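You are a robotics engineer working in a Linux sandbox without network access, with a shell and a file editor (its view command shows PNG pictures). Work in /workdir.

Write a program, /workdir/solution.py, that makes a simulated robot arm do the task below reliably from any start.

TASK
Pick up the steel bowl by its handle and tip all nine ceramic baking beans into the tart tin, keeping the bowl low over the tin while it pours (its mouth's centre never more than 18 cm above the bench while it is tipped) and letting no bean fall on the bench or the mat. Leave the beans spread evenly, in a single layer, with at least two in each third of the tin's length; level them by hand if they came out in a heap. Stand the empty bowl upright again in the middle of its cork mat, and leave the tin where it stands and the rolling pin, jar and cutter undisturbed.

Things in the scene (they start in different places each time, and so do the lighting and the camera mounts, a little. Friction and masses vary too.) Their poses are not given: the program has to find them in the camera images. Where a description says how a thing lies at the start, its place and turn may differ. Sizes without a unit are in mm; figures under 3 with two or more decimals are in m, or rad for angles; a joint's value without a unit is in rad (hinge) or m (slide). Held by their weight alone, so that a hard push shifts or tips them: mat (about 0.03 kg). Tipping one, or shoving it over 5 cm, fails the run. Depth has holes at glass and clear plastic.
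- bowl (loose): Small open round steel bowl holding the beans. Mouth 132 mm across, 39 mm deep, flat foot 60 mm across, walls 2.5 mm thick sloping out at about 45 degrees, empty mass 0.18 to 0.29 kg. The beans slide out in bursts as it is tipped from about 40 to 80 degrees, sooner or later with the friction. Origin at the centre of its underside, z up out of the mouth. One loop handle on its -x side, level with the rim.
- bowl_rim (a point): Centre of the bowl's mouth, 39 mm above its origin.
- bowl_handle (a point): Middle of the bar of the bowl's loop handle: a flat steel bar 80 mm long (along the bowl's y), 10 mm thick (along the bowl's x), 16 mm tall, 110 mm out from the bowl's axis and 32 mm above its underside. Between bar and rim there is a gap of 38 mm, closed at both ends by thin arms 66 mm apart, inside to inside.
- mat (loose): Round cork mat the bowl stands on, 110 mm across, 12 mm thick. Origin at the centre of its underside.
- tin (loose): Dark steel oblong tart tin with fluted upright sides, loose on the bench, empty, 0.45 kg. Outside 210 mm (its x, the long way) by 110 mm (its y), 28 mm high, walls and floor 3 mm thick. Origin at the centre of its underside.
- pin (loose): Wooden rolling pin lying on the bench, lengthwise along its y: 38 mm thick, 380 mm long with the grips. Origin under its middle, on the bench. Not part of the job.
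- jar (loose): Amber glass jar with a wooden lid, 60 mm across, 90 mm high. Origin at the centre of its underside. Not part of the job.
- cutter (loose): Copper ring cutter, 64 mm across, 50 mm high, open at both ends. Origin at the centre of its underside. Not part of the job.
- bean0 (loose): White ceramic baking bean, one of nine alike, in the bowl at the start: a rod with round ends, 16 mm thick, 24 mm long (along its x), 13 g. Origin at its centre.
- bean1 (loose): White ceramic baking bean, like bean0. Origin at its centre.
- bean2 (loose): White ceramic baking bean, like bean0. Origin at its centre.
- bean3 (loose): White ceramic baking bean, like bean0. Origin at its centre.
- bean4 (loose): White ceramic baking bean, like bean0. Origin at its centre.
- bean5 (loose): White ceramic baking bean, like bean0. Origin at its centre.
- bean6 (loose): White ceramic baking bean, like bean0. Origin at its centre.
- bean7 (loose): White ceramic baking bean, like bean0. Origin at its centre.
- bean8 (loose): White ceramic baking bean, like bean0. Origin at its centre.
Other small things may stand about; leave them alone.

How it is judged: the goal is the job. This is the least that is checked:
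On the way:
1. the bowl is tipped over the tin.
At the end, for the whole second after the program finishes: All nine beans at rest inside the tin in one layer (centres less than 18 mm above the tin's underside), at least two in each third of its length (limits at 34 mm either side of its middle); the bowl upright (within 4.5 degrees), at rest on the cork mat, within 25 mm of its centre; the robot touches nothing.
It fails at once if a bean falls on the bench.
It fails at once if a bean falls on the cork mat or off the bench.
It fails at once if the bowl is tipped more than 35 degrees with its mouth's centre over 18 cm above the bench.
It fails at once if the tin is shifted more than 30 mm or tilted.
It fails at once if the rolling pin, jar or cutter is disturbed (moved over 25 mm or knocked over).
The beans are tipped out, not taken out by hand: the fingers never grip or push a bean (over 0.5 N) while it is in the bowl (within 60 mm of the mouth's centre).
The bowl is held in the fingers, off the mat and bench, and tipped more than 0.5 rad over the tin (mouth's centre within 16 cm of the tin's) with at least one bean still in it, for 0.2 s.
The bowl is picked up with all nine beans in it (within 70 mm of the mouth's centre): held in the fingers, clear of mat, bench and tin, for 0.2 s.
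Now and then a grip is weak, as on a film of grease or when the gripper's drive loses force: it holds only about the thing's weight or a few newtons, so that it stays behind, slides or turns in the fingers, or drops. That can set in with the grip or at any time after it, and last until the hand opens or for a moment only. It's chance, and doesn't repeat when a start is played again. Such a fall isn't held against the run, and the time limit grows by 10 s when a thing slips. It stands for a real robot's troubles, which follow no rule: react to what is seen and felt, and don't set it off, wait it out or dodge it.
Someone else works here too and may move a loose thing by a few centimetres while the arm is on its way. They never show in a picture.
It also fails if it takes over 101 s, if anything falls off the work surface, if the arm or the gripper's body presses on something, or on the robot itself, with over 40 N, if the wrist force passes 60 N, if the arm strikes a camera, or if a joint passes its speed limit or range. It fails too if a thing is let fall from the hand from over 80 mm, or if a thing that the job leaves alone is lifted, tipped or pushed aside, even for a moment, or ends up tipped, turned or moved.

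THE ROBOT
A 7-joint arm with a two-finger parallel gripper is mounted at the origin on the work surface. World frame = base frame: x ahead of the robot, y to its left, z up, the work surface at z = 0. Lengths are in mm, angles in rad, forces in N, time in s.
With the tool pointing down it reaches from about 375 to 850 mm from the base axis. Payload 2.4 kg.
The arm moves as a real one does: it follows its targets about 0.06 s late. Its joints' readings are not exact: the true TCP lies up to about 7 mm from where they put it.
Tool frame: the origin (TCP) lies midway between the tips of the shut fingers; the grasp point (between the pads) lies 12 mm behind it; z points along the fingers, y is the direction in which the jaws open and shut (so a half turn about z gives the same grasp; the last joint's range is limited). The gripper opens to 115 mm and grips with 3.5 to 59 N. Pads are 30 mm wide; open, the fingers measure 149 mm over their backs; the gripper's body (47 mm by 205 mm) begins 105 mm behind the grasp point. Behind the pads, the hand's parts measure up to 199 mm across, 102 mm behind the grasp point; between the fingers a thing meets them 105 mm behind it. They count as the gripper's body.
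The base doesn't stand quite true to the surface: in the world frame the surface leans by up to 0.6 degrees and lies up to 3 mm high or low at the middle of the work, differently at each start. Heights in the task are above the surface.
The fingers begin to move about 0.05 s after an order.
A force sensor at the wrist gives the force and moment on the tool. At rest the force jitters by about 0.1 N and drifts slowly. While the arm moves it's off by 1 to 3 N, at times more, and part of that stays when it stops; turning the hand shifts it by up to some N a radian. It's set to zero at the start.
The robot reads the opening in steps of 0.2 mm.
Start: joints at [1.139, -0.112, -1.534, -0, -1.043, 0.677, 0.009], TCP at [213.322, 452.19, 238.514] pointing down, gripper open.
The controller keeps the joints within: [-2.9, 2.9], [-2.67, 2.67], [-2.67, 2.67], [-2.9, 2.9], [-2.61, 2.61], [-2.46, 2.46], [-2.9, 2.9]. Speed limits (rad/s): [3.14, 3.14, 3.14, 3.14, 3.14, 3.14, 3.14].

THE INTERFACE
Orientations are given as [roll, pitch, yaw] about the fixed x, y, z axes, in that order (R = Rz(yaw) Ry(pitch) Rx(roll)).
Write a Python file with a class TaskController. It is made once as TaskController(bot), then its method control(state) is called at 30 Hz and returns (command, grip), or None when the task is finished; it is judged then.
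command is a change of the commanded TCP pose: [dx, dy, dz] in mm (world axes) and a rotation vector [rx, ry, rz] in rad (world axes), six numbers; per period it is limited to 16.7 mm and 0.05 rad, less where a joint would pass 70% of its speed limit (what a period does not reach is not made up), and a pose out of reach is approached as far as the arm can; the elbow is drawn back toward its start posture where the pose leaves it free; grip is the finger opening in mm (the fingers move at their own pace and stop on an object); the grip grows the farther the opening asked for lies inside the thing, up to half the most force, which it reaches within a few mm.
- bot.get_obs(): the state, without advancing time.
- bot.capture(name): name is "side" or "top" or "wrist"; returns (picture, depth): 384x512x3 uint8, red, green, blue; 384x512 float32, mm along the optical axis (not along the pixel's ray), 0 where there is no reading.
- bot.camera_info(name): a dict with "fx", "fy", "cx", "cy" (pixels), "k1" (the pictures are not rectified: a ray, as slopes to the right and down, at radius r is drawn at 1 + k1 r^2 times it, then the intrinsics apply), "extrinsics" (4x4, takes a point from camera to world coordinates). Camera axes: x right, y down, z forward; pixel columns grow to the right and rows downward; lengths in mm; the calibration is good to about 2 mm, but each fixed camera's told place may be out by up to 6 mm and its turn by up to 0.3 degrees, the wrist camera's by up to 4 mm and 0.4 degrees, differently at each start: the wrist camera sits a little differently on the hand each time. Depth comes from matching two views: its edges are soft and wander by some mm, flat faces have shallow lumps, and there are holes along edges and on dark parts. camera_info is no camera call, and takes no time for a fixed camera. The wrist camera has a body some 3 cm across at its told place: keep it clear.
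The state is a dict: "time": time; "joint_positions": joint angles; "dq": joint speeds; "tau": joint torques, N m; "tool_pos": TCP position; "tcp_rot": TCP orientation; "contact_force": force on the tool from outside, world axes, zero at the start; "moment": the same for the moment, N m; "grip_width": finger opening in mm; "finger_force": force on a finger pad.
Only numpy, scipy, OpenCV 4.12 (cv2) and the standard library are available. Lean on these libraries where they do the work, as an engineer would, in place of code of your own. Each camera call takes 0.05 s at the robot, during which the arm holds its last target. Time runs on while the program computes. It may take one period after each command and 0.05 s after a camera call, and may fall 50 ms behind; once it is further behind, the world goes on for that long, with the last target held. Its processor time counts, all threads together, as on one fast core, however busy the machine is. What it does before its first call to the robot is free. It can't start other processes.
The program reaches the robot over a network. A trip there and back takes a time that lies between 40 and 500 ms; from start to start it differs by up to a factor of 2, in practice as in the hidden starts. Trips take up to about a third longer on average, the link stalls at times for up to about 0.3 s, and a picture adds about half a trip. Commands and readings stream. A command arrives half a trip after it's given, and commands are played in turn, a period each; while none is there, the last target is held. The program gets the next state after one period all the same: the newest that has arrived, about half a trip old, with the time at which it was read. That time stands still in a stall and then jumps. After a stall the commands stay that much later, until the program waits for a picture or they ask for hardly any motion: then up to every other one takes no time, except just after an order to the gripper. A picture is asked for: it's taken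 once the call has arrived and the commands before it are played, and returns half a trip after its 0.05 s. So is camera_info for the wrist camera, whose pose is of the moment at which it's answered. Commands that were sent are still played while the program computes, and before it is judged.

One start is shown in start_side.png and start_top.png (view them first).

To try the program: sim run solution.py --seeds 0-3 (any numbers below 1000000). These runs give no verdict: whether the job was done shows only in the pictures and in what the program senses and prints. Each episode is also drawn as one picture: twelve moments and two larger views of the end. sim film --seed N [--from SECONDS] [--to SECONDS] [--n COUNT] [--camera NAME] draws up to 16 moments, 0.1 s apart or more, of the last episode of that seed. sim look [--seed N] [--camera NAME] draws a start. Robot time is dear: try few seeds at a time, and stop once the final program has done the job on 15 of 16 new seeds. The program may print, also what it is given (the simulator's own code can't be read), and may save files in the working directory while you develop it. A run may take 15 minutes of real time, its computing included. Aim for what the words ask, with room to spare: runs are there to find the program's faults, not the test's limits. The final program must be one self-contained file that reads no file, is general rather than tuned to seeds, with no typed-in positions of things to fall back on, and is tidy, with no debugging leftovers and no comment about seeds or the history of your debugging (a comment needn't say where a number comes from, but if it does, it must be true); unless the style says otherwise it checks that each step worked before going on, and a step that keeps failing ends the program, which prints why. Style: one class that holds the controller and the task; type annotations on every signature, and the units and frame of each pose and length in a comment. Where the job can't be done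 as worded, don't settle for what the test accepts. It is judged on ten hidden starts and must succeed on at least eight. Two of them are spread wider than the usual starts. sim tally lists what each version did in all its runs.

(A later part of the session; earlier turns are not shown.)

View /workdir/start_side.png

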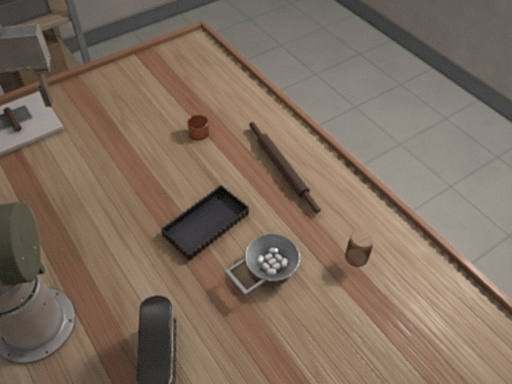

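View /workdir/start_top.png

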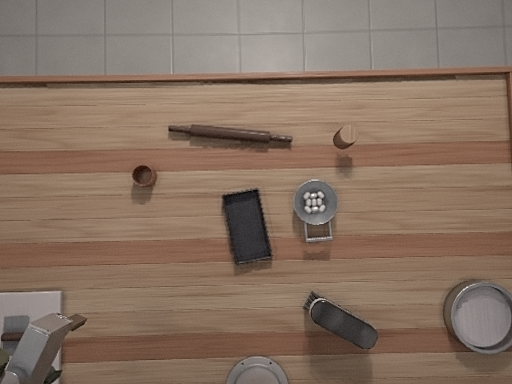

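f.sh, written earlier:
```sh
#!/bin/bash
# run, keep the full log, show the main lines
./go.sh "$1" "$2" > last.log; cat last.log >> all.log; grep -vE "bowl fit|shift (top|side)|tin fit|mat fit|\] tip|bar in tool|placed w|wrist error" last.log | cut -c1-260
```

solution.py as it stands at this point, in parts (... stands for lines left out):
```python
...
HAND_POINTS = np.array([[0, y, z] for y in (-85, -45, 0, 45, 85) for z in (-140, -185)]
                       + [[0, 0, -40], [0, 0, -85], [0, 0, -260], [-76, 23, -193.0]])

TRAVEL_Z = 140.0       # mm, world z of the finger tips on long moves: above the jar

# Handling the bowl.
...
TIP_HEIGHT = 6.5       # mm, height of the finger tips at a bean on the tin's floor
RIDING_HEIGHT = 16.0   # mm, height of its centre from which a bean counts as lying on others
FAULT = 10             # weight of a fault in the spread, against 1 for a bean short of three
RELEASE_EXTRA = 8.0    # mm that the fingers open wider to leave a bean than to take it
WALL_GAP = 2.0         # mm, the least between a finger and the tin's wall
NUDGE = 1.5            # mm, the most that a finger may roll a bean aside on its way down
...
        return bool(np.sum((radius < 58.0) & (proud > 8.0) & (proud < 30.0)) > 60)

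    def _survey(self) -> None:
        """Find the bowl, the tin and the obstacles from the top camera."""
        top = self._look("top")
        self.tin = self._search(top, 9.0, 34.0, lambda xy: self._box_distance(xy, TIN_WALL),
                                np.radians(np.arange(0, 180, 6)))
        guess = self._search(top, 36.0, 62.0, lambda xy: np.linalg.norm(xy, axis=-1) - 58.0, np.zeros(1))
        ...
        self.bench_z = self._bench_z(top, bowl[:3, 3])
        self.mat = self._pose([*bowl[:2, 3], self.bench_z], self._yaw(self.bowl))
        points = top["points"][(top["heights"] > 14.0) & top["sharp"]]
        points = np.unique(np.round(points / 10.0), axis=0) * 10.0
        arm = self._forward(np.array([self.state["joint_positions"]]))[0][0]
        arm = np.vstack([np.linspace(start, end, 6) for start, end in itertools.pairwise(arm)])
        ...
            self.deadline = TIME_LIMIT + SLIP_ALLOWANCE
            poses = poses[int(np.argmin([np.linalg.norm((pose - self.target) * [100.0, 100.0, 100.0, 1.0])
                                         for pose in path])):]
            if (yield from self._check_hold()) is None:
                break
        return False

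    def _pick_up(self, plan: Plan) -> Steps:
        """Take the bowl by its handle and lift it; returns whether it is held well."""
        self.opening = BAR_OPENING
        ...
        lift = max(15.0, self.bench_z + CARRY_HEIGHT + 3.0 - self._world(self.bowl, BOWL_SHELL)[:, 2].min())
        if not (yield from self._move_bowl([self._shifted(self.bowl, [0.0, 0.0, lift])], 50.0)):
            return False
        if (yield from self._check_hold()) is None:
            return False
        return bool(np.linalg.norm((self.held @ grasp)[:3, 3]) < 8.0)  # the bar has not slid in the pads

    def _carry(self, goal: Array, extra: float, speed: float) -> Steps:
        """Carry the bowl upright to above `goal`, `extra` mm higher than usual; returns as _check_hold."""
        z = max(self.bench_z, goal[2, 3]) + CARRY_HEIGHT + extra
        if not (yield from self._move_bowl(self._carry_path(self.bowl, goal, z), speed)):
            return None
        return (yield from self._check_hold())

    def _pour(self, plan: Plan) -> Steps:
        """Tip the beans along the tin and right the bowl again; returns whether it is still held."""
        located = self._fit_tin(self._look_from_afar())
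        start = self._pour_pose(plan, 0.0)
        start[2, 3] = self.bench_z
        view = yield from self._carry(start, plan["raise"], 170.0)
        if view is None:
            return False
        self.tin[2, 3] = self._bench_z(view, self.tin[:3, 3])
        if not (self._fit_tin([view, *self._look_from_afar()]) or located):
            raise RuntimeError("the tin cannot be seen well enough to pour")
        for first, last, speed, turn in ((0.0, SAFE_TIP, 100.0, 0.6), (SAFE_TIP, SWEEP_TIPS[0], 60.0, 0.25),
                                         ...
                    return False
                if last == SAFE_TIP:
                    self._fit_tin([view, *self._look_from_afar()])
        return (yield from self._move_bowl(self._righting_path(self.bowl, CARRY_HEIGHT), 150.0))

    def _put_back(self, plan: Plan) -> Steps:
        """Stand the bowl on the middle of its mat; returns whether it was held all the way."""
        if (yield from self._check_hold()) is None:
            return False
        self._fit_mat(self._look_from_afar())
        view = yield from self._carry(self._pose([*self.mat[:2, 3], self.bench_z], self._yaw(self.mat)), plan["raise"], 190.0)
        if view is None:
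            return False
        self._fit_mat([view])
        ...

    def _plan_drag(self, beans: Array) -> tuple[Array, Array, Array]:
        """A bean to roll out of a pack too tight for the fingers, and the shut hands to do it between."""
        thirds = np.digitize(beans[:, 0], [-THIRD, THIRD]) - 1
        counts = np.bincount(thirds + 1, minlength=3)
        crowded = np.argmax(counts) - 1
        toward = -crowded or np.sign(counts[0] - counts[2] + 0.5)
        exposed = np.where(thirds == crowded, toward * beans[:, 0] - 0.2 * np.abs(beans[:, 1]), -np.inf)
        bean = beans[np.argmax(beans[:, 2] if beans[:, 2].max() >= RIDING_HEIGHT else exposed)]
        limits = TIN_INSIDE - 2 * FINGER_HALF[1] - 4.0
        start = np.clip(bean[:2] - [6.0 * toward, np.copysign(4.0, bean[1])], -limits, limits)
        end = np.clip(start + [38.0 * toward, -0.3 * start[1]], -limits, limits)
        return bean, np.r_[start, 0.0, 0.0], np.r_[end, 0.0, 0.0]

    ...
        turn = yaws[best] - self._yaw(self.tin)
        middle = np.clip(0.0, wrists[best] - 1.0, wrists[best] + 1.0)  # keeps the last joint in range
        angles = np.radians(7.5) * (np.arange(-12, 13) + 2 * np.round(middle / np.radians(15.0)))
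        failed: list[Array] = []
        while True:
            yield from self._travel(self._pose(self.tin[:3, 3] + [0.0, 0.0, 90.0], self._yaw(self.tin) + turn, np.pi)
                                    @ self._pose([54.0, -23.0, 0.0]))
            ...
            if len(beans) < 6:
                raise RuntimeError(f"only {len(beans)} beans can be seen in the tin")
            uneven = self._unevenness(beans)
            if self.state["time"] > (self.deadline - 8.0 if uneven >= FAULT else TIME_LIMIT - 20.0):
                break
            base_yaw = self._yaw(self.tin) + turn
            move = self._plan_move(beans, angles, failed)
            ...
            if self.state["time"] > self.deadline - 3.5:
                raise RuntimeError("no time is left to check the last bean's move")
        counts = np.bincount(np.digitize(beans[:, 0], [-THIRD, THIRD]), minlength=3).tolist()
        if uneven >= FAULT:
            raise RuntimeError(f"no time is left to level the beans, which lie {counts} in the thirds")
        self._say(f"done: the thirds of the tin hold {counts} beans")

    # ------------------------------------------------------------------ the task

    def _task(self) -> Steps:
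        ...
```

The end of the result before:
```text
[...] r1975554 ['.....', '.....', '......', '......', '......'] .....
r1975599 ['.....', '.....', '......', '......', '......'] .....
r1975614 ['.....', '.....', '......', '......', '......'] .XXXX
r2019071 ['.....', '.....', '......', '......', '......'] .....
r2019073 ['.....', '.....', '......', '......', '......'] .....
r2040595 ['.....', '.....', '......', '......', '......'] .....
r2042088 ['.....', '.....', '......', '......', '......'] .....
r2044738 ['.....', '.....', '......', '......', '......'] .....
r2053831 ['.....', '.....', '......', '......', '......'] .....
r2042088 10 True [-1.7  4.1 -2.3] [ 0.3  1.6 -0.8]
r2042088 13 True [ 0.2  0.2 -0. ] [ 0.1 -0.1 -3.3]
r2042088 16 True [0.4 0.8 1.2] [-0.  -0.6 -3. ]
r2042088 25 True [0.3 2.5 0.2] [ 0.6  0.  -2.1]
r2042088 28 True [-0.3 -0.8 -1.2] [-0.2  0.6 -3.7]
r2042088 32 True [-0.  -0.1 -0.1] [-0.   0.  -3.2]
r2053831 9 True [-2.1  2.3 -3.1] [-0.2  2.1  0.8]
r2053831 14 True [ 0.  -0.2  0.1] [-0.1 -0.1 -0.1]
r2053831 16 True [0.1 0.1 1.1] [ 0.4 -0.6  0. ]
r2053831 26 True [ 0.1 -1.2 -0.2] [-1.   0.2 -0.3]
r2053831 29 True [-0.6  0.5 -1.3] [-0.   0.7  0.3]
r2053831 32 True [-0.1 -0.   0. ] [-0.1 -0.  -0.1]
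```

```bash
cd /workdir; python3 - <<'E'
exec(open('/workdir/dev/ed.py').read())
cut('    def _carry(self','        self.tin[2, 3] = self._bench_z','''    def _carry(self, goal: Array, extra: float, speed: float) -> Steps:
        """Carry the bowl upright to above the pose `goal`, `extra` mm higher than usual, at `speed` mm/s.

        Returns the wrist view there, or None if the grip is lost.
        """
        z = self.bench_z + CARRY_HEIGHT + extra + BENCH_SLOPE * np.linalg.norm(goal[:2, 3] - self.bowl[:2, 3])
        if not (yield from self._move_bowl(self._carry_path(self.bowl, goal, z), speed)):
            return None
        return (yield from self._check_hold())

    def _pour(self, plan: Plan) -> Steps:
        """Tip the beans along the tin and right the bowl again; returns whether it is still held."""
        located = self._fit_tin(self._look_from_afar())
        view = yield from self._carry(self._pour_pose(plan, 0.0), plan["raise"], 170.0)
        if view is None:
            return False
''')
rep('''        return (yield from self._move_bowl(self._righting_path(self.bowl, CARRY_HEIGHT), 150.0))
''','''        if not (yield from self._move_bowl(self._righting_path(self.bowl, CARRY_HEIGHT), 150.0)):
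            return False
        return (yield from self._check_hold()) is not None
''')
rep('''        if (yield from self._check_hold()) is None:
            return False
        self._fit_mat(self._look_from_afar())
        view = yield from self._carry(self._pose([*self.mat[:2, 3], self.bench_z], self._yaw(self.mat)), plan["raise"], 190.0)
''','''        self._fit_mat(self._look_from_afar())
        view = yield from self._carry(self.mat, plan["raise"], 190.0)
''')
rep("TRAVEL_Z = 140.0 ","BENCH_SLOPE = 0.011    # rad, the most that the bench leans in the world frame\nTRAVEL_Z = 140.0 ")
cut('        thirds = np.digitize(beans[:, 0], [-THIRD, THIRD]) - 1','        limits = TIN_INSIDE - 2','''        def cost(index: int, toward: float) -> float:
            ahead, aside = toward * (beans[:, 0] - beans[index, 0]), np.abs(beans[:, 1] - beans[index, 1])
            in_the_way = np.sum((ahead > 0.0) & (ahead < DRAG_LENGTH + 12.0) & (aside < 2 * BEAN_RADIUS))
            after = beans.copy()
            after[index, [0, 2]] = beans[index, 0] + toward * DRAG_LENGTH, BEAN_RADIUS
            blocked = abs(after[index, 0]) > TIN_INSIDE[0] - 2 * BEAN_RADIUS
            return (self._unevenness(after) + 3.0 * in_the_way + 100.0 * blocked
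                    - 0.2 * np.std(after[:, 0]) + 0.01 * abs(beans[index, 1]))

        index, toward = min(itertools.product(range(len(beans)), (-1.0, 1.0)), key=lambda drag: cost(*drag))
        bean = beans[index]
''')
rep("[38.0 * toward,","[DRAG_LENGTH * toward,")
rep("RELEASE_EXTRA = 8.0 ","DRAG_LENGTH = 38.0     # mm that a bean is drawn along under the finger tips\nRELEASE_EXTRA = 8.0 ")
cut('''        top = self._look("top")
        self.tin = self._search''','''        points = np.unique''','''        for camera in ("top", "side", "top"):
            view = self._look(camera)
            self.tin = self._search(view, 9.0, 34.0, lambda xy: self._box_distance(xy, TIN_WALL),
                                    np.radians(np.arange(0, 180, 6)))
            guess = self._search(view, 36.0, 62.0, lambda xy: np.linalg.norm(xy, axis=-1) - 58.0, np.zeros(1))
            bowl = self._fit_bowl(view, self._shifted(guess, [0.0, 0.0, MAT_HEIGHT]))
            if bowl is not None and self._fit_tin([view]):
                break
        else:
            raise RuntimeError("the bowl or the tin cannot be found")
        self.bowl = self._turn_to_handle(self._bowl_points(view, bowl), bowl)
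        self.bench_z = self._bench_z(view, bowl[:3, 3])
        self.mat = self._pose([*bowl[:2, 3], self.bench_z], self._yaw(self.bowl))
        points = view["points"][(view["heights"] > 14.0) & view["sharp"]]
''')
rep("and the obstacles from the top camera","and the obstacles from a fixed camera")
rep('''        failed: list[Array] = []
        while True:''','''        failed: list[Array] = []   # beans that could not be taken
        history: list[int] = []    # the unevenness at each look
        while True:''')
rep('''            if self.state["time"] > (self.deadline - 8.0 if uneven >= FAULT else TIME_LIMIT - 20.0):
''','''            history.append(uneven)
            stuck = len(history) - np.argmin(history) > 5
            if stuck or self.state["time"] > (self.deadline - 8.0 if uneven >= FAULT else TIME_LIMIT - 20.0):
''')
rep('''        if uneven >= FAULT:
            raise RuntimeError(f"no time is left to level the beans, which lie {counts} in the thirds")
''','''        if uneven >= FAULT:
            raise RuntimeError(f"{'no move helps' if stuck else 'time is up'} with {counts} beans in the thirds")
        if len(beans) < BEAN_COUNT:
            raise RuntimeError(f"only {len(beans)} beans can be seen in the tin")
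''')
save()
E
cat solution.py; awk 'length>120 && !/#DBG/{print FILENAME": "FNR}' solution.py
```

```bash
cd /workdir; (./f.sh 23 "inject=fault('tip 0.8',2.8,12.5)" a > oa.txt &
./f.sh 24 "inject=fault('bar in',1.6,13.,0.25)" b > ob.txt &
./f.sh 25 "inject=fault('bar in',1.9,22.,0.8)" c > oc.txt &
./f.sh 26 "inject=fault('tip 0.8',3.2,22.,0.8)" d > od.txt & wait); cat oa.txt ob.txt oc.txt od.txt | grep -vE "taken True|\] move"
```

```text
"""Pour the baking beans from the bowl into the tart tin, level them, and put the bowl back.

Lengths are in mm, angles in rad, forces in N, moments in N m and times in s.  A pose is a 4x4
matrix that takes points from a thing's own frame to the world frame, unless its comment says
otherwise.  "Height" is measured from the bench, "z" in the world frame.
"""
from __future__ import annotations

import itertools
from typing import Any, Callable, Generator, Optional

import cv2
import numpy as np
from scipy.optimize import least_squares
from scipy.spatial import cKDTree
from scipy.spatial.transform import Rotation

Array = np.ndarray
Steps = Generator[Array, None, Any]  # yields one command per period, returns the step's result
Plan = dict[str, float]              # how to take and tip the bowl, see TaskController._plan
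View = dict[str, Any]                # one picture as a point cloud, see TaskController._look

RATE = 30.0        # Hz
TIME_LIMIT, SLIP_ALLOWANCE = 101.0, 10.0  # s

# Arm: each joint's axis and the link that follows it (mm), in that joint's frame.
JOINT_AXES = np.array([[0, 0, 1], [0, 1, 0], [0, -1, 0], [0, 0, 1], [0, -1, 0], [0, 1, 0], [0, 0, 1.0]])
LINKS = np.array([[0, 0, 322.19], [0, 0, 324.06], [0, 12.42, 228.71], [0, 0, 228.71],
                  [0, 0, 133.78], [0, -16.82, 184.69], [0, 0, 184.69]])
JOINT_LIMITS = np.array([2.9, 2.67, 2.67, 2.9, 2.61, 2.46, 2.9])
JOINT_SPEED = 1.5  # rad/s, well under the speed at which the controller cuts commands short

# Bowl, in its own frame (mm).
BOWL_PROFILE = np.array([[0.0, 3.0], [29.5, 3.0], [64.0, 39.5]])  # inside surface: radius, z
RIM_RADIUS, RIM_Z, FOOT_RADIUS = 66.0, 39.0, 30.0
BOWL_SHELL = np.array([[r * np.cos(a), r * np.sin(a), z]  # points on its outside
                       for r, z in np.linspace([FOOT_RADIUS, 0.0], [RIM_RADIUS, RIM_Z - 1.5], 6)
                       for a in np.arange(48) * np.pi / 24])
BAR_CENTRE, BAR_HALF = np.array([-110.0, 0.0, 32.0]), np.array([5.0, 40.0, 8.0])
STRUT_CENTRE, STRUT_HALF = np.array([-80.0, 35.5, 32.0]), np.array([26.0, 2.5, 3.7])

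# Tin, in its own frame, and mat (mm).
TIN_WALL = np.array([103.5, 53.5])   # half length and width to the middle of the wall
TIN_INSIDE = np.array([102.0, 52.0])
TIN_HEIGHT, TIN_FLOOR = 28.0, 3.0
MAT_RADIUS, MAT_HEIGHT = 55.0, 12.0
THIRD = 34.0                         # the tin's thirds meet this far either side of its middle

# Beans (mm): a bean is every point within BEAN_RADIUS of a line 2 * BEAN_CORE long.
BEAN_COUNT, BEAN_RADIUS, BEAN_CORE = 9, 8.0, 4.0

# Hand, in the tool frame (mm).
FINGER_HALF = np.array([15.5, 8.5])  # half of one finger's width (x) and thickness (y)
PAD_THICKNESS, PAD_LENGTH = 9.0, 63.0
HAND_POINTS = np.array([[0, y, z] for y in (-85, -45, 0, 45, 85) for z in (-140, -185)]
                       + [[0, 0, -40], [0, 0, -85], [0, 0, -260], [-76, 23, -193.0]])

BENCH_SLOPE = 0.011    # rad, the most that the bench leans in the world frame
TRAVEL_Z = 140.0       # mm, world z of the finger tips on long moves: above the jar

# Handling the bowl.
GRASP_DEPTH = 24.0     # mm that the finger tips reach past the middle of the bar
BAR_OPENING = 31.0     # mm between the pads while one finger enters the handle's loop
CARRY_HEIGHT = 41.0    # mm, height of the bowl's underside on its way
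WALL_CLEARANCE = 8.0   # mm between the tipped bowl and the tin's wall
LIP_HEIGHT = 26.0      # mm, the lowest that the bowl dips into the tin
SAFE_TIP, FULL_TIP = 0.66, 1.5   # rad: the beans stay in the bowl at the one, are all out at the other
SWEEP_TIPS = (0.80, 0.89, 1.02)  # rad, tips through which the lip is drawn back along the tin
SWEEP = (18.0, -42.0, -81.0)     # mm, the lip's place then: from the tin's middle, in the pouring direction

# Levelling.
TIP_HEIGHT = 6.5       # mm, height of the finger tips at a bean on the tin's floor
RIDING_HEIGHT = 16.0   # mm, height of its centre from which a bean counts as lying on others
FAULT = 10             # weight of a fault in the spread, against 1 for a bean short of three
DRAG_LENGTH = 38.0     # mm that a bean is drawn along under the finger tips
RELEASE_EXTRA = 8.0    # mm that the fingers open wider to leave a bean than to take it
WALL_GAP = 2.0         # mm, the least between a finger and the tin's wall
NUDGE = 1.5            # mm, the most that a finger may roll a bean aside on its way down
HOVER_HEIGHT = 38.0    # mm, height of the finger tips between beans


class TaskController:
    """Runs the task as a generator that yields one TCP command per control period."""

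    def __init__(self, bot: Any) -> None:
        self.bot = bot
        self.state: dict[str, Any] = bot.get_obs()
        self.rest_joints = np.array(self.state["joint_positions"])
        self.target = self._tool_pose()     # commanded TCP pose
        self.opening = float(self.state["grip_width"])  # commanded finger opening, mm
        self.rays: dict[str, Array] = {}    # per camera: each pixel's ray, camera frame, z = 1
        self.mounts: dict[str, Array] = {}  # per camera: its pose (the wrist's in the tool frame)
        self.bowl = np.eye(4)
        self.tin = np.eye(4)
        self.mat = np.eye(4)                # turned as the bowl stood on it at the start
        self.held = np.eye(4)               # bowl's pose in the tool frame while it is gripped
        self.held_width = 0.0               # finger opening on the bar, mm
        self.bench_z = 0.0                  # world z of the bench where the bowl was last found, mm
        self.emptied = False
        self.deadline = TIME_LIMIT          # s
        self.obstacles = np.zeros((0, 3))   # world points on everything that is to be left alone
        self.steps = self._task()

    def control(self, state: dict[str, Any]) -> Optional[tuple[Array, float]]:
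        self.state = state
        try:
            return next(self.steps), self.opening
        except StopIteration:
            return None
        except RuntimeError as error:
            self._say(f"giving up: {error}")
            return None

    def _say(self, text: str) -> None:
        print(f"[{self.state['time']:5.1f} s] {text}")

    # ------------------------------------------------------------------ geometry

    @staticmethod
    def _pose(position: Any, yaw: float = 0.0, roll: float = 0.0) -> Array:
        """Pose at `position` (mm), turned by `roll` about x and then by `yaw` about z."""
        pose = np.eye(4)
        pose[:3, :3] = Rotation.from_euler("xz", [roll, yaw]).as_matrix()
        pose[:3, 3] = position
        return pose

    @staticmethod
    def _shifted(pose: Array, shift: Any) -> Array:
        """`pose` moved by `shift` (mm, world axes)."""
        moved = pose.copy()
        moved[:3, 3] += shift
        return moved

    @staticmethod
    def _local(pose: Array, points: Array) -> Array:
        """World points (mm) expressed in the frame of `pose`."""
        return (points - pose[:3, 3]) @ pose[:3, :3]

    @staticmethod
    def _world(pose: Array, points: Any) -> Array:
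        """Points (mm) given in the frame of `pose`, expressed in the world frame."""
        return np.asarray(points) @ pose[:3, :3].T + pose[:3, 3]

    @staticmethod
    def _yaw(pose: Array) -> float:
        return float(np.arctan2(pose[1, 0], pose[0, 0]))

    @staticmethod
    def _tilt(pose: Array) -> float:
        return float(np.arccos(np.clip(pose[2, 2], -1.0, 1.0)))

    @staticmethod
    def _wrap(angle: Any) -> Any:
        return (angle + np.pi) % (2 * np.pi) - np.pi

    @staticmethod
    def _box_distance(points: Array, half: Array) -> Array:
        """Signed distance (mm) from points to a box of half sizes `half` about their origin."""
        out = np.abs(points) - half
        return np.linalg.norm(np.maximum(out, 0.0), axis=-1) + np.minimum(out.max(axis=-1), 0.0)

    def _tool_pose(self) -> Array:
        pose = self._pose(self.state["tool_pos"])
        pose[:3, :3] = Rotation.from_euler("xyz", self.state["tcp_rot"]).as_matrix()
        return pose

    # ------------------------------------------------------------------ kinematics

    @staticmethod
    def _forward(joints: Array) -> tuple[Array, Array, Array]:
        """For N postures: world positions (mm) of the joints and TCP, joint axes, tool rotation."""
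        rotation = np.tile(np.eye(3), (len(joints), 1, 1))
        points, axes = [np.zeros((len(joints), 3))], []
        for angle, axis, link in zip(joints.T, JOINT_AXES, LINKS):
            axes.append(rotation @ axis)
            rotation = rotation @ Rotation.from_rotvec(np.outer(angle, axis)).as_matrix()
            points.append(points[-1] + rotation @ link)
        return np.stack(points, 1), np.stack(axes, 1), rotation

    def _inverse(self, poses: Array, joints: Optional[Array] = None) -> Array:
        """Joint angles for N TCP poses, with the elbow drawn to its start posture like the arm's.

        Given `joints`, the solution continues from them; otherwise the last joint is wrapped.
        """
        fresh = joints is None
        if fresh:
            joints = np.tile(self.rest_joints, (len(poses), 1))
            joints[:, 0] = np.arctan2(poses[:, 1, 3], poses[:, 0, 3])
            joints[:, 6] = self._wrap(joints[:, 0] - np.pi - np.arctan2(poses[:, 0, 1], -poses[:, 1, 1]))
        for _ in range(8 if fresh else 4):
            points, axes, rotation = self._forward(joints)
            levers = np.cross(axes, points[:, -1:] - points[:, :-1])
            transposed = np.concatenate([levers / 500.0, axes], axis=2)
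            jacobian = transposed.transpose(0, 2, 1)
            turn = Rotation.from_matrix(poses[:, :3, :3] @ rotation.transpose(0, 2, 1)).as_rotvec()
            error = np.c_[(poses[:, :3, 3] - points[:, -1]) / 500.0, turn][..., None]
            pull = 0.3 * (self.rest_joints - joints)[..., None]
            step = pull + transposed @ np.linalg.solve(jacobian @ transposed + 1e-3 * np.eye(6),
                                                       error - jacobian @ pull)
            joints = joints + np.clip(step[..., 0], -0.5, 0.5)
        if fresh:
            joints[:, 6] = self._wrap(joints[:, 6])
        return joints

    # ------------------------------------------------------------------ motion

    def _wait(self, seconds: float) -> Steps:
        for _ in range(round(seconds * RATE)):
            yield np.zeros(6)

    def _glide(self, poses: list[Array], speed: float, turn: float = 1.0,
               stop: Optional[Callable[[], bool]] = None, ease: float = 0.5) -> Steps:
        """Move the TCP through `poses` at up to `speed` mm/s and `turn` rad/s.

        A long path is also held to JOINT_SPEED.  It is smoothed over `ease` seconds.
        Returns False if `stop` cut the move short.
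        """
        path = np.array([self.target, *poses])
        rotations = Rotation.from_matrix(path[:, :3, :3])
        quats = rotations.as_quat()
        quats[1:] *= np.cumprod(np.sign(np.sum(quats[1:] * quats[:-1], axis=1)))[:, None]
        spans = np.max([np.linalg.norm(np.diff(path[:, :3, 3], axis=0), axis=1) / speed,
                        (rotations[1:] * rotations[:-1].inv()).magnitude() / turn], axis=0)
        if len(poses) > 3:
            joint_steps = np.abs(self._wrap(np.diff(self._inverse(path), axis=0))).max(axis=1)
            spans = np.maximum(spans, joint_steps / JOINT_SPEED)
        knots = np.r_[0.0, np.cumsum(spans + 1e-4)] * RATE
        window = np.hanning(round(ease * RATE) + 2)[1:-1]
        ticks = np.arange(2 - len(window), np.ceil(knots[-1]) + len(window))
        samples = np.array([np.convolve(np.interp(ticks, knots, column), window / window.sum(), "valid")
                            for column in np.c_[path[:, :3, 3], quats].T]).T
        for position, rotation in zip(samples[:, :3], Rotation.from_quat(samples[:, 3:]).as_matrix()):
            if stop is not None and stop():
                return False
            command = np.r_[position - self.target[:3, 3],
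                            Rotation.from_matrix(rotation @ self.target[:3, :3].T).as_rotvec()]
            self.target = np.block([[rotation, position[:, None]], [np.array([0, 0, 0, 1.0])]])
            yield command
        return True

    def _travel(self, pose: Array, speed: float = 300.0) -> Steps:
        """Move the empty hand straight to `pose`, turning it the way the last joint's range allows."""
        shares = np.linspace(0.0, 1.0, 9)[1:, None]
        start, end = self._inverse(np.array([self.target, pose]))
        path = np.tile(pose, (len(shares), 1, 1))
        path[:-1, :3, :3] = self._forward(start + shares * (end - start))[2][:-1]
        path[:, :3, 3] = self.target[:3, 3] + shares * (pose[:3, 3] - self.target[:3, 3])
        if np.linalg.norm(pose[:2, 3] - self.target[:2, 3]) > 170.0:
            path[:-1, 2, 3] = np.maximum(path[:-1, 2, 3], TRAVEL_Z)
        yield from self._glide(list(path), speed, 1.25)

    def _backed_off(self, pose: Array, distance: float) -> Array:
        """A TCP pose drawn back by `distance` mm along its fingers."""
        return self._shifted(pose, -distance * pose[:3, 2])

    def _bump_guard(self, limit: float) -> Callable[[], bool]:
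        """A test for whether something pushes the tool up by `limit` N more than it does now."""
        start = self.state["contact_force"][2]
        return lambda: bool(self.state["contact_force"][2] - start > limit)

    def _open(self, opening: float) -> Steps:
        """Order `opening` mm and wait until the fingers are there."""
        self.opening = opening
        for _ in range(round(1.5 * RATE)):
            yield np.zeros(6)
            if self.state["grip_width"] > opening - 1.5:
                break

    def _close(self, opening: float) -> Steps:
        """Order `opening` mm; returns whether the fingers came to rest on something before that."""
        self.opening = opening
        for _ in range(round(1.2 * RATE)):
            yield np.zeros(6)
            if self.state["finger_force"] > 3.0 or self.state["grip_width"] < opening + 1.0:
                break
        yield from self._wait(0.15)
        return self.state["grip_width"] > opening + 1.0

    # ------------------------------------------------------------------ seeing

    def _look(self, camera: str) -> View:
        """Take a picture, with the arm at rest, and return it as a cloud.

        "points": world positions (mm), "heights": above the bench (mm), "grey": brightness,
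        "sharp": not on a depth edge, "bench": (a, b, c) of the bench's plane z = a x + b y + c,
        "far": whether it is a fixed camera's.
        """
        picture, depth = self.bot.capture(camera)
        self.state = self.bot.get_obs()
        carrier = self._tool_pose() if camera == "wrist" else np.eye(4)
        if camera not in self.rays:
            info = self.bot.camera_info(camera)
            matrix = np.array([[info["fx"], 0, info["cx"]], [0, info["fy"], info["cy"]], [0, 0, 1.0]])
            pixels = np.indices(depth.shape, dtype=np.float32)[::-1].reshape(2, -1).T
< truncated lines 295-887 >
...""Both ends and the middle of each bean's core line, from rows (x, y, height, yaw, pitch)."""
        yaw, pitch = beans[:, 3], beans[:, 4]
        axes = np.c_[np.cos(yaw) * np.cos(pitch), np.sin(yaw) * np.cos(pitch), np.sin(pitch)]
        return beans[:, None, :3] + BEAN_CORE * np.array([-1.0, 0.0, 1.0])[:, None] * axes[:, None]

    def _bean_distance(self, bean: Array, points: Array) -> Array:
        """Signed distance (mm) from points to a bean's surface, both in the tin's frame."""
        _, centre, end = self._bean_cores(bean[None])[0]
        along = np.clip((points - centre) @ (end - centre) / BEAN_CORE ** 2, -1.0, 1.0)
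        return np.linalg.norm(points - centre - np.outer(along, end - centre), axis=1) - BEAN_RADIUS

    def _find_beans(self, view: View) -> Array:
        """Beans as rows (x, y, height, yaw, pitch), in mm and rad in the tin's frame, highest first."""
        raised = (view["heights"] > TIN_FLOOR + 7.0) & (view["heights"] < 50.0) & view["sharp"]
        points = np.c_[self._local(self.tin, view["points"][raised])[:, :2], view["heights"][raised]]
        inside = self._box_distance(points[:, :2], TIN_INSIDE) < -1.0
        if inside.sum() < 100:
            return np.zeros((0, 5))
        grey = view["grey"][raised]
        points = self._thin(points[inside & (grey > 0.5 * np.percentile(grey[inside], 85))], 2500)
        enough = len(points) / BEAN_COUNT / 4
        beans, left = [], points
        while len(beans) < BEAN_COUNT and len(left) > enough:
            patches = cKDTree(left).query(left, 12)[1]
            top = left[patches].mean(axis=1)[np.argmax(left[patches, 2].mean(axis=1))]
            patch = left[np.linalg.norm(left - top, axis=1) < 18.0]
            guesses = [np.array([top[0] + shift * np.cos(yaw), top[1] + shift * np.sin(yaw), top[2] - BEAN_RADIUS, yaw, 0.0])
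                       for yaw in np.arange(6) * np.pi / 6 for shift in (-3.5, 0.0, 3.5)]
            guess = max(guesses, key=lambda g: np.maximum(0.0, 2.0 - np.abs(self._bean_distance(g, patch))).sum())
            scale = np.array([1.0, 1.0, 1.0, 0.2, 0.2])
            bean = scale * self._robust_fit(lambda b: self._bean_distance(b * scale, patch), guess / scale, (1.2,))
            distance = self._bean_distance(bean, left)
            if np.sum(np.abs(distance) < 1.5) > enough:
                beans.append(bean)
                left = left[distance > 2.0]
            else:
                left = left[np.linalg.norm(left - top, axis=1) > 5.0]
        return np.array(beans).reshape(-1, 5)

    @staticmethod
    def _unevenness(beans: Array) -> int:
        """How many beans the thirds lack of three each, plus FAULT for each fault that must be mended.

        The faults: a bean rides on others, or a third has fewer than two clear of its limits.
        """
        x = beans[beans[:, 2] < RIDING_HEIGHT, 0]
        counts = np.bincount(np.digitize(x, [-THIRD, THIRD]), minlength=3)
        sure = np.array([np.sum(x < -THIRD - 3.0), np.sum(np.abs(x) < THIRD - 3.0), np.sum(x > THIRD + 3.0)])
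        return int(np.maximum(0, 3 - counts).sum() + FAULT * (np.maximum(0, 2 - sure).sum() + len(beans) - len(x)))

    def _finger_room(self, hands: Array, beans: Array) -> Array:
        """Room (mm) that each of `hands` has to spare among the tin's wall and `beans`.

        A hand is a row (x, y, angle of the jaws' axis, opening), in mm and rad in the tin's frame.
        At no room, it keeps WALL_GAP from the wall or rolls a bean aside by NUDGE.
        """
        cos, sin = np.cos(hands[:, 2:3]), np.sin(hands[:, 2:3])
        span = hands[:, 3:] / 2 + 2 * FINGER_HALF[1]
        extent = span * np.abs(np.c_[cos, sin]) + FINGER_HALF[0] * np.abs(np.c_[sin, cos])
        room = 2.0 * ((TIN_INSIDE - np.abs(hands[:, :2]) - extent).min(axis=1) - WALL_GAP)
        if len(beans):
            x, y = (self._bean_cores(beans)[..., :2].reshape(-1, 2) - hands[:, None, :2]).transpose(2, 0, 1)
            across, along = y * cos - x * sin, np.abs(x * cos + y * sin)
            finger = self._box_distance(np.stack([across, along - span + FINGER_HALF[1]], -1), FINGER_HALF)
            between = np.where(along < span, np.abs(across) - FINGER_HALF[0] + 3.0, np.inf)
            room = np.minimum(room, np.minimum(finger - BEAN_RADIUS + NUDGE, between).min(axis=1))
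        return room

    def _best_pick(self, bean: Array, others: Array, angles: Array) -> tuple[float, float, Array]:
        """The best hand (see _finger_room) to take `bean` with: its merit, its room (mm), itself."""
        gaps = (0.0, 2.0, 4.5)  # mm from the bean to either pad
        angle, aside, near, far = np.array(list(itertools.product(
            angles, (0.0, -3.0, 3.0, -6.0, 6.0, -8.5, 8.5, -10.5, 10.5), gaps, gaps))).T
        ahead = (far - near) / 2
        opening = 2 * (BEAN_RADIUS + BEAN_CORE * np.abs(np.cos(angle - bean[3]))) + near + far
        hands = np.c_[bean[0] + ahead * np.cos(angle) - aside * np.sin(angle),
                      bean[1] + ahead * np.sin(angle) + aside * np.cos(angle), angle, opening]
        room = np.minimum(self._finger_room(hands, others[others[:, 2] > bean[2] - 9.0]),
                          np.minimum(near, far) + NUDGE)
        merit = 2.0 * np.minimum(room, 2.5) + 0.5 * room - 0.02 * aside ** 2 - 0.5 * np.abs(angle)
        best = np.argmax(merit)
        return merit[best], room[best], hands[best]

    def _best_place(self, pick: Array, third: int, others: Array, angles: Array) -> tuple[float, Array]:
        """The best hand (see _finger_room) to leave a bean in a third (-1, 0, 1): its room (mm), itself."""
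        x, y, angle = np.array(list(itertools.product(
            np.arange(-18.0, 19.0, 4.0), np.arange(-32.0, 33.0, 4.0), angles[::2]))).T
        hands = np.c_[2 * THIRD * third + x, y, angle, np.full(len(x), pick[3] + RELEASE_EXTRA)]
        room = self._finger_room(hands, others)
        apart = cKDTree(others[:, :2]).query(hands[:, :2])[0]
        best = np.argmax(np.minimum(room, 7.0) + 0.04 * apart - 0.06 * np.abs(x) - np.abs(angle - pick[2]))
        return room[best], hands[best]

    def _plan_move(self, beans: Array, angles: Array, failed: list[Array]) -> Optional[tuple[Array, Array, Array]]:
        """The bean whose move evens the spread best, with the hands that take it and leave it."""
        now = self._unevenness(beans)
        least_room = 0.0 if now >= 2 else 1.0
        moves = []
        for index, bean in enumerate(beans):
            others = np.delete(beans, index, axis=0)
            moved = [np.vstack([others, [2 * THIRD * third, 0.0, BEAN_RADIUS, 0.0, 0.0]]) for third in (-1, 0, 1)]
            gains = [now - self._unevenness(after) for after in moved]
            misses = sum(np.linalg.norm(bean[:2] - missed[:2]) < 6.0 for missed in failed)
            if max(gains) > 0 and misses < 2:
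                merit, room, pick = self._best_pick(bean, others, angles)
                moves += [(merit - 3.0 * misses + 0.3 * gain + 0.5 * abs(third), bean, others, pick, third)
                          for third, gain in zip((-1, 0, 1), gains) if gain > 0 and room >= least_room]
        for _, bean, others, pick, third in sorted(moves, key=lambda move: -move[0]):
            room, place = self._best_place(pick, third, others, angles)
            if room >= least_room:
                self._say(f"move {bean[:3].round(1)} merit {_:.1f} pick {pick.round(1)} place {place.round(1)} room {room:.1f}")  #DBG
                return bean, pick, place
        return None

    def _plan_drag(self, beans: Array) -> tuple[Array, Array, Array]:
        """A bean to roll out of a pack too tight for the fingers, and the shut hands to do it between."""
        def cost(index: int, toward: float) -> float:
            ahead, aside = toward * (beans[:, 0] - beans[index, 0]), np.abs(beans[:, 1] - beans[index, 1])
            in_the_way = np.sum((ahead > 0.0) & (ahead < DRAG_LENGTH + 12.0) & (aside < 2 * BEAN_RADIUS))
            after = beans.copy()
            after[index, [0, 2]] = beans[index, 0] + toward * DRAG_LENGTH, BEAN_RADIUS
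            blocked = abs(after[index, 0]) > TIN_INSIDE[0] - 2 * BEAN_RADIUS
            return (self._unevenness(after) + 3.0 * in_the_way + 100.0 * blocked
                    - 0.2 * np.std(after[:, 0]) + 0.01 * abs(beans[index, 1]))

        index, toward = min(itertools.product(range(len(beans)), (-1.0, 1.0)), key=lambda drag: cost(*drag))
        bean = beans[index]
        limits = TIN_INSIDE - 2 * FINGER_HALF[1] - 4.0
        start = np.clip(bean[:2] - [6.0 * toward, np.copysign(4.0, bean[1])], -limits, limits)
        end = np.clip(start + [DRAG_LENGTH * toward, -0.3 * start[1]], -limits, limits)
        return bean, np.r_[start, 0.0, 0.0], np.r_[end, 0.0, 0.0]

    def _hand_pose(self, view: View, hand: Array, height: float, base_yaw: float) -> Array:
        """TCP pose, pointing down, for a hand (see _finger_room) with its tips at `height` mm."""
        place = self._world(self.tin, [hand[0], hand[1], 0.0])
        return self._pose([place[0], place[1], self._bench_z(view, place) + height], base_yaw + hand[2], np.pi)

    def _lower_hand(self, pose: Array) -> Steps:
        """Go down to the TCP `pose` gently; eases off and returns False if the fingers meet something."""
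        if (yield from self._glide([pose], 28.0, stop=self._bump_guard(4.0), ease=0.3)):
            return True
        yield from self._glide([self._shifted(self._tool_pose(), [0.0, 0.0, 3.0])], 150.0, ease=0.1)
        return False

    def _move_bean(self, view: View, bean: Array, pick: Array, place: Array, base_yaw: float) -> Steps:
        """Take a bean and set it down elsewhere in the tin; returns whether it was taken."""
        def at(hand: Array, height: float) -> Array:
            return self._hand_pose(view, hand, height, base_yaw)

        self.opening = pick[3]
        low = max(TIP_HEIGHT, bean[2] - 4.5)
        hover = HOVER_HEIGHT + low - TIP_HEIGHT
        yield from self._glide([at(pick, hover + 15.0), at(pick, hover - 4.0)], 170.0, 1.25)
        taken = (yield from self._lower_hand(at(pick, low))) and (yield from self._close(6.0))
        self._say(f"taken {taken} w {self.state['grip_width']:.1f} ff {self.state['finger_force']:.1f}")  #DBG
        if taken:
            yield from self._glide([at(pick, hover + 4.0), at(place, hover + 4.0), at(place, 31.0)], 120.0, 1.25, ease=0.4)
            self._say(f"placed w {self.state['grip_width']:.1f} ff {self.state['finger_force']:.1f}")  #DBG
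            if self.state["grip_width"] > 7.0:
                yield from self._lower_hand(at(place, TIP_HEIGHT + 0.5))
                yield from self._wait(0.1)
        yield from self._open(place[3] if taken else pick[3])
        yield from self._glide([self._shifted(self.target, [0.0, 0.0, 28.0])], 90.0, ease=0.4)
        return taken

    def _drag_bean(self, view: View, bean: Array, start: Array, end: Array, base_yaw: float) -> Steps:
        """Lay the shut finger tips lightly on a bean and draw it along."""
        def at(hand: Array, above: float) -> Array:
            return self._hand_pose(view, hand, bean[2] + BEAN_RADIUS + above, base_yaw)

        self.opening = 0.0
        yield from self._glide([at(start, 35.0), at(start, 4.0)], 130.0, 1.25)
        yield from self._wait(0.35)
        self._say(f"drag {bean.round(1)} {start.round(1)} {end.round(1)}")  #DBG
        yield from self._glide([at(start, -5.0)], 5.0, stop=self._bump_guard(1.2), ease=0.1)
        pressed = self.target[2, 3] - at(start, 0.0)[2, 3]
        self._say(f"touch {pressed:.1f}")  #DBG
        yield from self._glide([at(end, pressed), at(end, 25.0)], 45.0, stop=self._bump_guard(15.0))
        yield from self._glide([self._shifted(self.target, [0.0, 0.0, 20.0])], 110.0, ease=0.3)

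    def _level(self) -> Steps:
        """Move beans one by one until each third of the tin holds three, or no better can be done."""
        yaws = self._yaw(self.tin) + np.array([-0.5, 0.5]) * np.pi  # hand yaws with the jaws along the tin
        wrists = self._inverse(np.array([self._pose(self.tin[:3, 3], yaw, np.pi) for yaw in yaws]))[:, 6]
        best = np.argmin(np.abs(wrists))
        turn = yaws[best] - self._yaw(self.tin)
        middle = np.clip(0.0, wrists[best] - 1.0, wrists[best] + 1.0)  # keeps the last joint in range
        angles = np.radians(7.5) * (np.arange(-12, 13) + 2 * np.round(middle / np.radians(15.0)))
        failed: list[Array] = []   # beans that could not be taken
        history: list[int] = []    # the unevenness at each look
        while True:
            yield from self._travel(self._pose(self.tin[:3, 3] + [0.0, 0.0, 90.0], self._yaw(self.tin) + turn, np.pi)
                                    @ self._pose([54.0, -23.0, 0.0]))
            view = yield from self._look_from_wrist()
            if not (self._fit_tin([view]) or self._fit_tin([view, self._look("top"), self._look("side")])):
                raise RuntimeError("the tin cannot be seen")
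            beans = self._find_beans(view)
            self._say(f"beans {len(beans)} uneven {self._unevenness(beans)} x {np.sort(beans[:, 0]).round(0)} hmax {beans[:, 2].max():.1f}")  #DBG
            if len(beans) < 6:
                raise RuntimeError(f"only {len(beans)} beans can be seen in the tin")
            uneven = self._unevenness(beans)
            history.append(uneven)
            stuck = len(history) - np.argmin(history) > 5
            if stuck or self.state["time"] > (self.deadline - 8.0 if uneven >= FAULT else TIME_LIMIT - 20.0):
                break
            base_yaw = self._yaw(self.tin) + turn
            move = self._plan_move(beans, angles, failed)
            if move is not None:
                if not (yield from self._move_bean(view, *move, base_yaw)):
                    failed.append(move[0])
            elif uneven >= 2 and (len(beans) == BEAN_COUNT or uneven >= FAULT):
                yield from self._drag_bean(view, *self._plan_drag(beans), base_yaw)
            else:
                break
            if self.state["time"] > self.deadline - 3.5:
                raise RuntimeError("no time is left to check the last bean's move")
        counts = np.bincount(np.digitize(beans[:, 0], [-THIRD, THIRD]), minlength=3).tolist()
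        if uneven >= FAULT:
            raise RuntimeError(f"{'no move helps' if stuck else 'time is up'} with {counts} beans in the thirds")
        if len(beans) < BEAN_COUNT:
            raise RuntimeError(f"only {len(beans)} beans can be seen in the tin")
        self._say(f"done: the thirds of the tin hold {counts} beans")

    # ------------------------------------------------------------------ the task

    def _task(self) -> Steps:
        self._survey()
        self._calibrate_wrist()
        yield from self._empty_bowl()
        yield from self._level()
solution.py: 534
solution.py: 756
solution.py: 759
solution.py: 850
solution.py: 913
solution.py: 1043
```

```text
seed 23: ran (70.05 s, 1.12 s of it while the program computed)
  peaks (forces smoothed over 0.04 s; joint_speed as a share of its limit): {'wrist_N': 7.88, 'joint_speed': 0.45}
  printed:
    REC /workdir/data/r113071563.pkl
    [  0.5 s] plan {'pour': 1.0, 'side': 1.0, 'heading': 3.14, 'skew': 0.0, 'raise': 0.0, 'flip': 1.0, 'lean': 0.65} cost [-1.61 -1.25] {'grasp depth': 1.19}
    INJECT 20.1583
    [ 20.5 s] the grip on the bowl gave way
    [ 21.1 s] the bowl is not held well: taking it again
    [ 26.2 s] plan {'pour': 1.0, 'side': 1.0, 'heading': 3.14, 'skew': 0.0, 'raise': 0.0, 'flip': 1.0, 'lean': 0.65} cost [-1.67 -0.65] {'grasp depth': 0.9}
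    [ 59.8 s] beans 9 uneven 11 x [-70. -59. -35. -18. -12.  -3.  31.  37.  43.] hmax 10.7
    [ 68.6 s] beans 9 uneven 0 x [-70. -59. -35. -11.  -3.  31.  37.  43.  78.] hmax 10.7
    [ 68.6 s] done: the thirds of the tin hold [3, 3, 3] beans
seed 23 drawn, picture: /workdir/pics/film_27_23.png
1 run
seed 24: ran (89.5 s, 1.27 s of it while the program computed)
  peaks (forces smoothed over 0.04 s; joint_speed as a share of its limit): {'wrist_N': 5.75, 'joint_speed': 0.46}
  printed:
    REC /workdir/data/r113054767.pkl
    [  0.5 s] plan {'pour': 1.0, 'side': -1.0, 'heading': 3.14, 'skew': 0.0, 'raise': 0.0, 'flip': 1.0, 'lean': -0.65} cost [-1.89 -1.83] {'hand': 1.02}
    INJECT 10.5583
    [ 10.7 s] the grip on the bowl gave way
    [ 11.2 s] the bowl is not held well: taking it again
    [ 13.1 s] plan {'pour': 0.0, 'skew': 0.0, 'raise': 0.0, 'flip': -1.0, 'lean': 0.0} cost [14.04 15.05] {'grasp depth': -0.16}
    [ 23.0 s] the grip on the bowl gave way
    [ 23.5 s] the bowl is not held well: taking it again
    [ 25.4 s] plan {'pour': 1.0, 'side': 1.0, 'heading': 0.0, 'skew': 0.0, 'raise': 0.0, 'flip': 1.0, 'lean': 0.65} cost [-1.85 -1.77] {'joint range': 1.14, 'grasp depth': 1.14}
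    [ 61.2 s] beans 9 uneven 12 x [-42. -25.  -3.   8.  11.  11.  37.  78.  93.] hmax 10.5
    [ 71.2 s] beans 9 uneven 2 x [-85. -42. -24.  -4.   8.  11.  11.  77.  93.] hmax 10.6
    [ 80.0 s] beans 9 uneven 1 x [-85. -68. -42. -25.  -3.   9.  11.  78.  94.] hmax 10.7
    [ 88.1 s] beans 9 uneven 0 x [-85. -68. -43.  -4.   8.  10.  58.  77.  93.] hmax 10.5
    [ 88.1 s] done: the thirds of the tin hold [3, 3, 3] beans
seed 24 drawn, picture: /workdir/pics/film_28_24.png
1 run
seed 25: ran (62.07 s, 0.97 s of it while the program computed)
  peaks (forces smoothed over 0.04 s; joint_speed as a share of its limit): {'wrist_N': 5.72, 'joint_speed': 0.56}
  printed:
    REC /workdir/data/r113055043.pkl
    [  0.5 s] plan {'pour': 1.0, 'side': 1.0, 'heading': 3.14, 'skew': 0.0, 'raise': 0.0, 'flip': 1.0, 'lean': 0.65} cost [-1.1  -0.08] {'joint range': 1.09, 'reach': 1.06, 'hand': 0.78, 'bowl': 1.16}
    INJECT 12.3167
    [ 12.5 s] the grip on the bowl gave way
    [ 13.1 s] the bowl is not held well: taking it again
    [ 15.3 s] plan {'pour': 1.0, 'side': 1.0, 'heading': 3.14, 'skew': 0.0, 'raise': 0.0, 'flip': 1.0, 'lean': 0.65} cost [-1.61 -0.71] {'joint range': 1.14, 'reach': 0.97, 'bowl': 1.11, 'grasp depth': 1.16}
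    [ 51.8 s] beans 9 uneven 11 x [-81. -71. -69. -10.   3.   5.  25.  36.  46.] hmax 10.6
    [ 60.6 s] beans 9 uneven 0 x [-80. -71. -69. -10.   3.   5.  36.  46.  63.] hmax 10.6
    [ 60.6 s] done: the thirds of the tin hold [3, 3, 3] beans
seed 25 drawn, picture: /workdir/pics/film_29_25.png
1 run
seed 26: ran (67.22 s, 1.0 s of it while the program computed)
  peaks (forces smoothed over 0.04 s; joint_speed as a share of its limit): {'wrist_N': 13.79, 'joint_speed': 0.48}
  printed:
    REC /workdir/data/r113109815.pkl
    [  0.4 s] plan {'pour': 1.0, 'side': -1.0, 'heading': 3.14, 'skew': 0.0, 'raise': 0.0, 'flip': 1.0, 'lean': -0.65} cost [-1.86 -1.7 ] {'joint range': 1.02}
    INJECT 20.6417
    [ 20.8 s] the grip on the bowl gave way
    [ 21.3 s] the bowl is not held well: taking it again
    [ 23.5 s] plan {'pour': 0.0, 'skew': 0.0, 'raise': 0.0, 'flip': 1.0, 'lean': -0.65} cost [0.14 0.16] {'joint range': 1.1, 'wrist height': 1.16, 'grasp depth': 1.15}
    [ 44.1 s] beans 9 uneven 13 x [-91. -14. -12.   0.   4.   6.  27.  46.  61.] hmax 10.6
    [ 45.7 s] drag [-13.7   2.   10.4   2.8  -0.1] [-7.7 -2.   0.   0. ] [-45.7  -1.4   0.    0. ]
    [ 46.4 s] touch 1.0
    [ 49.9 s] beans 9 uneven 2 x [-91. -45. -10.  -3.   0.   3.  27.  46.  61.] hmax 10.6
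    [ 57.9 s] beans 9 uneven 1 x [-91. -58. -45.  -9.   1.   3.  27.  46.  61.] hmax 10.7
    [ 65.8 s] beans 9 uneven 0 x [-91. -58. -45.   1.   4.  27.  46.  58.  61.] hmax 10.6
    [ 65.8 s] done: the thirds of the tin hold [3, 3, 3] beans
seed 26 drawn, picture: /workdir/pics/film_30_26.png
1 run
```

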